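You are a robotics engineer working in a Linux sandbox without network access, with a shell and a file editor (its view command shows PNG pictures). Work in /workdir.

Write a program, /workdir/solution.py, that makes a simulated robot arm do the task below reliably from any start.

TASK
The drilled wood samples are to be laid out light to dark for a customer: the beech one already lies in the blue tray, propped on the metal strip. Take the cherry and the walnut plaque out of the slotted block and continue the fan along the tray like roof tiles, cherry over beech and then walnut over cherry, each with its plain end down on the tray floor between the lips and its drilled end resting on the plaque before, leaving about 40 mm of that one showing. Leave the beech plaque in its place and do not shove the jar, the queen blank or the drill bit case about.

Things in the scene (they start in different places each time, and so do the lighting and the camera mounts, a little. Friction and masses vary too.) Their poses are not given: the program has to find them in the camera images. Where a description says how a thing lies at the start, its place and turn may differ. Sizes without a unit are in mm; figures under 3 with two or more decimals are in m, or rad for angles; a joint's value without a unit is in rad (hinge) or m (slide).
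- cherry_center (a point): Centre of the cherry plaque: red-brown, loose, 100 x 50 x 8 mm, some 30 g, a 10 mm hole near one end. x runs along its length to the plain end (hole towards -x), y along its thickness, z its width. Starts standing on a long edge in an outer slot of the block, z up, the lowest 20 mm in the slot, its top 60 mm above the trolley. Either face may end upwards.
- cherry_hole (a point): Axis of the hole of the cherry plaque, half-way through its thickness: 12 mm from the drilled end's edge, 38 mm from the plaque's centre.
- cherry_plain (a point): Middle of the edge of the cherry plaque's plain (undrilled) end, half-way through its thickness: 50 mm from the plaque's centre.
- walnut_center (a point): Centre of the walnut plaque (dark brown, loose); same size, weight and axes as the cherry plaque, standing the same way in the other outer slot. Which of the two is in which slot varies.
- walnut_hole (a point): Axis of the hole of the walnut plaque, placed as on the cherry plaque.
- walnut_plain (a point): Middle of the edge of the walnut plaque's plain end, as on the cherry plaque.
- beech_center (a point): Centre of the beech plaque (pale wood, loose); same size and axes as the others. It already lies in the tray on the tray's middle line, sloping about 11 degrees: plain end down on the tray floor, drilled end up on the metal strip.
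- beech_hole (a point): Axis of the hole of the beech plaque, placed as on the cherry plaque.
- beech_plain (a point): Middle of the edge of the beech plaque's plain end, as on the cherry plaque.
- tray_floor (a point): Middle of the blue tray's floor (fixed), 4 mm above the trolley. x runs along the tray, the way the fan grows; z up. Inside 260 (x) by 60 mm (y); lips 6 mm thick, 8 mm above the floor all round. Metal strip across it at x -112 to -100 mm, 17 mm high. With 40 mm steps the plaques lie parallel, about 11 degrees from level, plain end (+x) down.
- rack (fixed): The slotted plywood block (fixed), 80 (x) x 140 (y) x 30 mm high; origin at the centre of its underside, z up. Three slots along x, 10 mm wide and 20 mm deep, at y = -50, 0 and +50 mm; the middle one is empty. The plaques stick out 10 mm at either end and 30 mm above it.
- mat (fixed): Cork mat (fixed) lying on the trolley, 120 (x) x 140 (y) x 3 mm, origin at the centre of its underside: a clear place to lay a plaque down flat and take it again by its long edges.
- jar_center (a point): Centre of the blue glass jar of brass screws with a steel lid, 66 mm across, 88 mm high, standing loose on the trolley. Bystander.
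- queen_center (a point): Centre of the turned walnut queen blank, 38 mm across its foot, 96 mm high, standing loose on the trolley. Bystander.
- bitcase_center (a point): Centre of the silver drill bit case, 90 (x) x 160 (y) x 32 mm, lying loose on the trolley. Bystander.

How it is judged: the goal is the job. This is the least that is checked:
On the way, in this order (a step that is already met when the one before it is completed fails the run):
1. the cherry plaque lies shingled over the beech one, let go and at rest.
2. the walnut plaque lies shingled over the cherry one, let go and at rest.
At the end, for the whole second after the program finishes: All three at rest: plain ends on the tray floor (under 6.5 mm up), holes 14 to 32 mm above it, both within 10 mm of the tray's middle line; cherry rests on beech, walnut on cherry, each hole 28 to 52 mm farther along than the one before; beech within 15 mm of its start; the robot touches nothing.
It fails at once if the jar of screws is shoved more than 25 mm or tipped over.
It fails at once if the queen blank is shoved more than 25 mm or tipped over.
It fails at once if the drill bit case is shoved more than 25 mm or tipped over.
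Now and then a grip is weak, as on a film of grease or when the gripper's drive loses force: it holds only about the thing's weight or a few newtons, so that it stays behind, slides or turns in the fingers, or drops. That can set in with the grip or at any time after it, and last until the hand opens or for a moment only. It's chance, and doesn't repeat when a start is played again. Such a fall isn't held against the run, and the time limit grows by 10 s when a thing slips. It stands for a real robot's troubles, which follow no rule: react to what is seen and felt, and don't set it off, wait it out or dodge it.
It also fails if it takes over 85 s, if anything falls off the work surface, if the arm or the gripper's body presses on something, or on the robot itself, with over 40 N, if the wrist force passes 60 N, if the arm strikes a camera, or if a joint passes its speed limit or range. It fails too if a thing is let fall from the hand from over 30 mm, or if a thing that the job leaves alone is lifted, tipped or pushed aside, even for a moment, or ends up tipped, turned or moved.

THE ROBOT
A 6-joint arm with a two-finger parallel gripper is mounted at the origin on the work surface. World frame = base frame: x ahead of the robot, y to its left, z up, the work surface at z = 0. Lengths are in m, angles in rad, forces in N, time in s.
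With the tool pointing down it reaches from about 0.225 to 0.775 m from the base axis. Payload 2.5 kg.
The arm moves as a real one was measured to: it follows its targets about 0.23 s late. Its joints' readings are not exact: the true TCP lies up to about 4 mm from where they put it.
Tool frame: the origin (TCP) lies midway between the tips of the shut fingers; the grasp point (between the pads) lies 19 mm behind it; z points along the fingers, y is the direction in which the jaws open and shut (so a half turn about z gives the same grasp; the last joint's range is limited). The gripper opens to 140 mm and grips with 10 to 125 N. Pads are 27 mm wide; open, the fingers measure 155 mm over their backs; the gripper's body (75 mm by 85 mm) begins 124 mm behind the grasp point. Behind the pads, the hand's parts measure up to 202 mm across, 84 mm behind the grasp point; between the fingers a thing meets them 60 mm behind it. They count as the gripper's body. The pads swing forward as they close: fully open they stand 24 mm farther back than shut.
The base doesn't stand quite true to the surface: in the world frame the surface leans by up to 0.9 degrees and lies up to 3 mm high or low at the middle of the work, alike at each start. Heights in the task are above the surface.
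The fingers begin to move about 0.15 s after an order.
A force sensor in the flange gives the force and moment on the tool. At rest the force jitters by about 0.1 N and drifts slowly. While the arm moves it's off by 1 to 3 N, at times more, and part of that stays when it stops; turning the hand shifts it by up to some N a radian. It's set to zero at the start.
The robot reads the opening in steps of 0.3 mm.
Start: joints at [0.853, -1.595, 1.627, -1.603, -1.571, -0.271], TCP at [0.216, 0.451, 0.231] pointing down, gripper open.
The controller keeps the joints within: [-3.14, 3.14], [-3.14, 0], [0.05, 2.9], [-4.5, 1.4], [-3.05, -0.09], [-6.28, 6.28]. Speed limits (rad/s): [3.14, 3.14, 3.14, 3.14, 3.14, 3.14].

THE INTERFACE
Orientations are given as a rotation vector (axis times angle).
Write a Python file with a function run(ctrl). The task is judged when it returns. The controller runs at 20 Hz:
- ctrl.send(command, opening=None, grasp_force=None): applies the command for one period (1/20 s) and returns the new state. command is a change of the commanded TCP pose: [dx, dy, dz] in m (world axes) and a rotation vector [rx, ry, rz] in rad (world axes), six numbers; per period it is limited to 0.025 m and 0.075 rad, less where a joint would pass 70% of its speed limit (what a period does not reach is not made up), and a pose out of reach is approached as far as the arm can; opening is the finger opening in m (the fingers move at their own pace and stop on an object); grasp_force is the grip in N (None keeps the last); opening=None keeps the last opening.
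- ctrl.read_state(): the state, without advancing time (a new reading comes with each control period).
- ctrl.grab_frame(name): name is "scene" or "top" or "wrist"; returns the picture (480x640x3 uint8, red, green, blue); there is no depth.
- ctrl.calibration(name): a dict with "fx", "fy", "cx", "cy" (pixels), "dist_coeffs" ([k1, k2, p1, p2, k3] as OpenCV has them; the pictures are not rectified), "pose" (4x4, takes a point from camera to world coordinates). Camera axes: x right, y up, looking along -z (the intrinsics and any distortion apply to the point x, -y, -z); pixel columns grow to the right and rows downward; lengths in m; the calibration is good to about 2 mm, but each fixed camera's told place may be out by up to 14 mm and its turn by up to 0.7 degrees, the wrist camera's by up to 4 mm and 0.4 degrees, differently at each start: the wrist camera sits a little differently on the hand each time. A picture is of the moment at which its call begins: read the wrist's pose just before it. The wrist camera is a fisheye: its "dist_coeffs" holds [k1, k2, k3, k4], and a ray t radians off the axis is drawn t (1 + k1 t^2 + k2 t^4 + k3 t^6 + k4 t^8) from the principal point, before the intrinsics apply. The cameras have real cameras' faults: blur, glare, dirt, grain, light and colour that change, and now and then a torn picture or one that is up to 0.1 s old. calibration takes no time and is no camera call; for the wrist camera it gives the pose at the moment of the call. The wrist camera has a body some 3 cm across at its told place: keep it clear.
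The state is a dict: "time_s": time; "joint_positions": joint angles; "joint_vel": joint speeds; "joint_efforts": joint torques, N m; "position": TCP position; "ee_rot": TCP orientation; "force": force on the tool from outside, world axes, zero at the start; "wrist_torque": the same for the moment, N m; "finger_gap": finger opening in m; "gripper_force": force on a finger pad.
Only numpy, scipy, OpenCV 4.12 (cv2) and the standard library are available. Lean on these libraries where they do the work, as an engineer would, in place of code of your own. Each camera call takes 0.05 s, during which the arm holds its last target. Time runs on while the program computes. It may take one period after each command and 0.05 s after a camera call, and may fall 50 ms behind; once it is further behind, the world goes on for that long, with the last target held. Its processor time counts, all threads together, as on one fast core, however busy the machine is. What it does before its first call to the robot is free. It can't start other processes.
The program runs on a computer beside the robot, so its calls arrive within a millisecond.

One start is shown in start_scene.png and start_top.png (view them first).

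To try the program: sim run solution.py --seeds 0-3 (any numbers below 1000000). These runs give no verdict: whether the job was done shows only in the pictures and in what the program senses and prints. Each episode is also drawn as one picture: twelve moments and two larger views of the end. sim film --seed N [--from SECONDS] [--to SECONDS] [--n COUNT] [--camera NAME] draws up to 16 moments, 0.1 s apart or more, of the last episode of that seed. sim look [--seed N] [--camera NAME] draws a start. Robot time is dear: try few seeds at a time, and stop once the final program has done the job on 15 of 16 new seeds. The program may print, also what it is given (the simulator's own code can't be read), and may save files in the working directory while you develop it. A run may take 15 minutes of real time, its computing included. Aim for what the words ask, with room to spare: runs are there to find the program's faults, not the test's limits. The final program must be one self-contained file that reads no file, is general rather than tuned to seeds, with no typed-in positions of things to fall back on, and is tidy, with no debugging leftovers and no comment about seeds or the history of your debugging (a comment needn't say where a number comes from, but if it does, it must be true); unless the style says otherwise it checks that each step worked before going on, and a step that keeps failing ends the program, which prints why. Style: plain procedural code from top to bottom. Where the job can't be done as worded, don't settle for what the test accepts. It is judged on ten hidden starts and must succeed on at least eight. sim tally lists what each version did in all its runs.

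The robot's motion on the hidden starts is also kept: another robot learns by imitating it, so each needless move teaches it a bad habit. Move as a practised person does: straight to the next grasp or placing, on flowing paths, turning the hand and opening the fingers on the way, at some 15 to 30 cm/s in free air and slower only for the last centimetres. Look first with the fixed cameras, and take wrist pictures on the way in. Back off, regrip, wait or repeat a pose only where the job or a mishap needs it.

View /workdir/start_scene.png

View /workdir/start_top.png

```bash
cd /workdir; ls -la; sim --help; sim run --help; sim look --help; sim film --help; nproc; python3 -V
```

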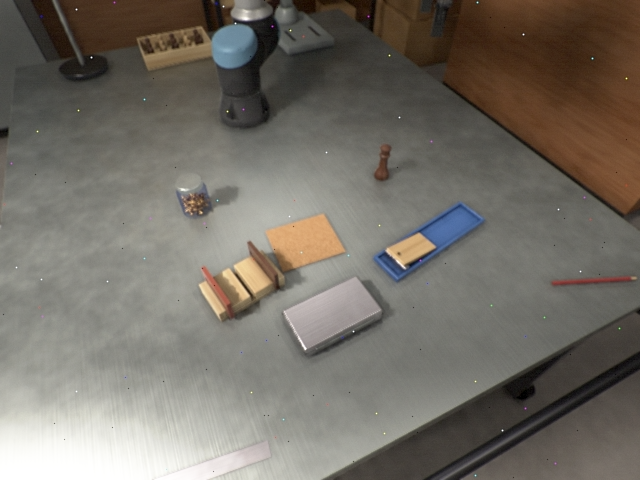

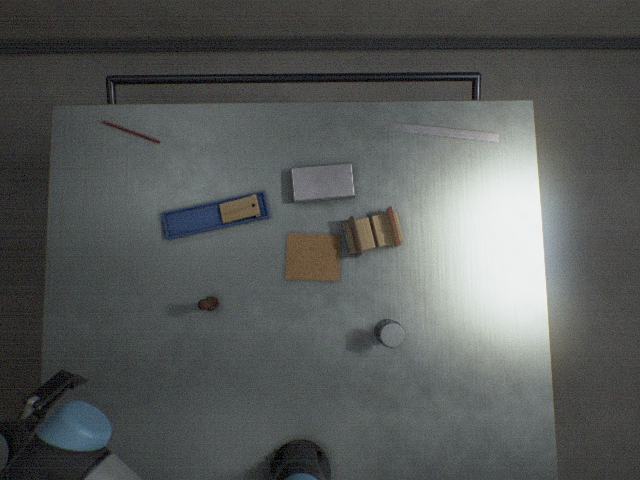

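```text
total 944
drwxr-xr-x  3 agent agent   4096 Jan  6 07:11 .
drwxr-xr-x 23 root  root    4096 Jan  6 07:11 ..
drwxr-xr-x  2 agent agent   4096 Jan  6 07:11 pics
-rw-r--r--  1 agent agent 378904 Jan  1  1970 start_scene.png
-rw-r--r--  1 agent agent 570085 Jan  1  1970 start_top.png
usage: sim [-h] {run,look,film,tally} ...

positional arguments:
  {run,look,film,tally}

options:
  -h, --help            show this help message and exit
usage: sim run [-h] [--seeds SEEDS] [--film] program

positional arguments:
  program

options:
  -h, --help     show this help message and exit
  --seeds SEEDS
  --film
usage: sim look [-h] [--seed SEED] [--camera CAMERA]

options:
  -h, --help       show this help message and exit
  --seed SEED
  --camera CAMERA
usage: sim film [-h] [--seed SEED] [--from START] [--to STOP] [--n N]
                [--camera CAMERA]

options:
  -h, --help       show this help message and exit
  --seed SEED
  --from START
  --to STOP
  --n N
  --camera CAMERA
4
Python 3.13.15
```

```bash
cd /workdir; for s in 1 2 3; do sim look --seed $s; done; sim look --seed 1 --camera wrist; ls -la pics; sim tally
```

```text
picture: /workdir/pics/look_1.png
picture: /workdir/pics/look_2.png
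picture: /workdir/pics/look_3.png
picture: /workdir/pics/look_4.png
total 1388
drwxr-xr-x 2 agent agent   4096 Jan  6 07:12 .
drwxr-xr-x 3 agent agent   4096 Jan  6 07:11 ..
-rw-r--r-- 1 agent agent 354803 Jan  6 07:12 look_1.png
-rw-r--r-- 1 agent agent 347179 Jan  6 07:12 look_2.png
-rw-r--r-- 1 agent agent 359530 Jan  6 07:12 look_3.png
-rw-r--r-- 1 agent agent 344462 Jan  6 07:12 look_4.png
no runs yet
```

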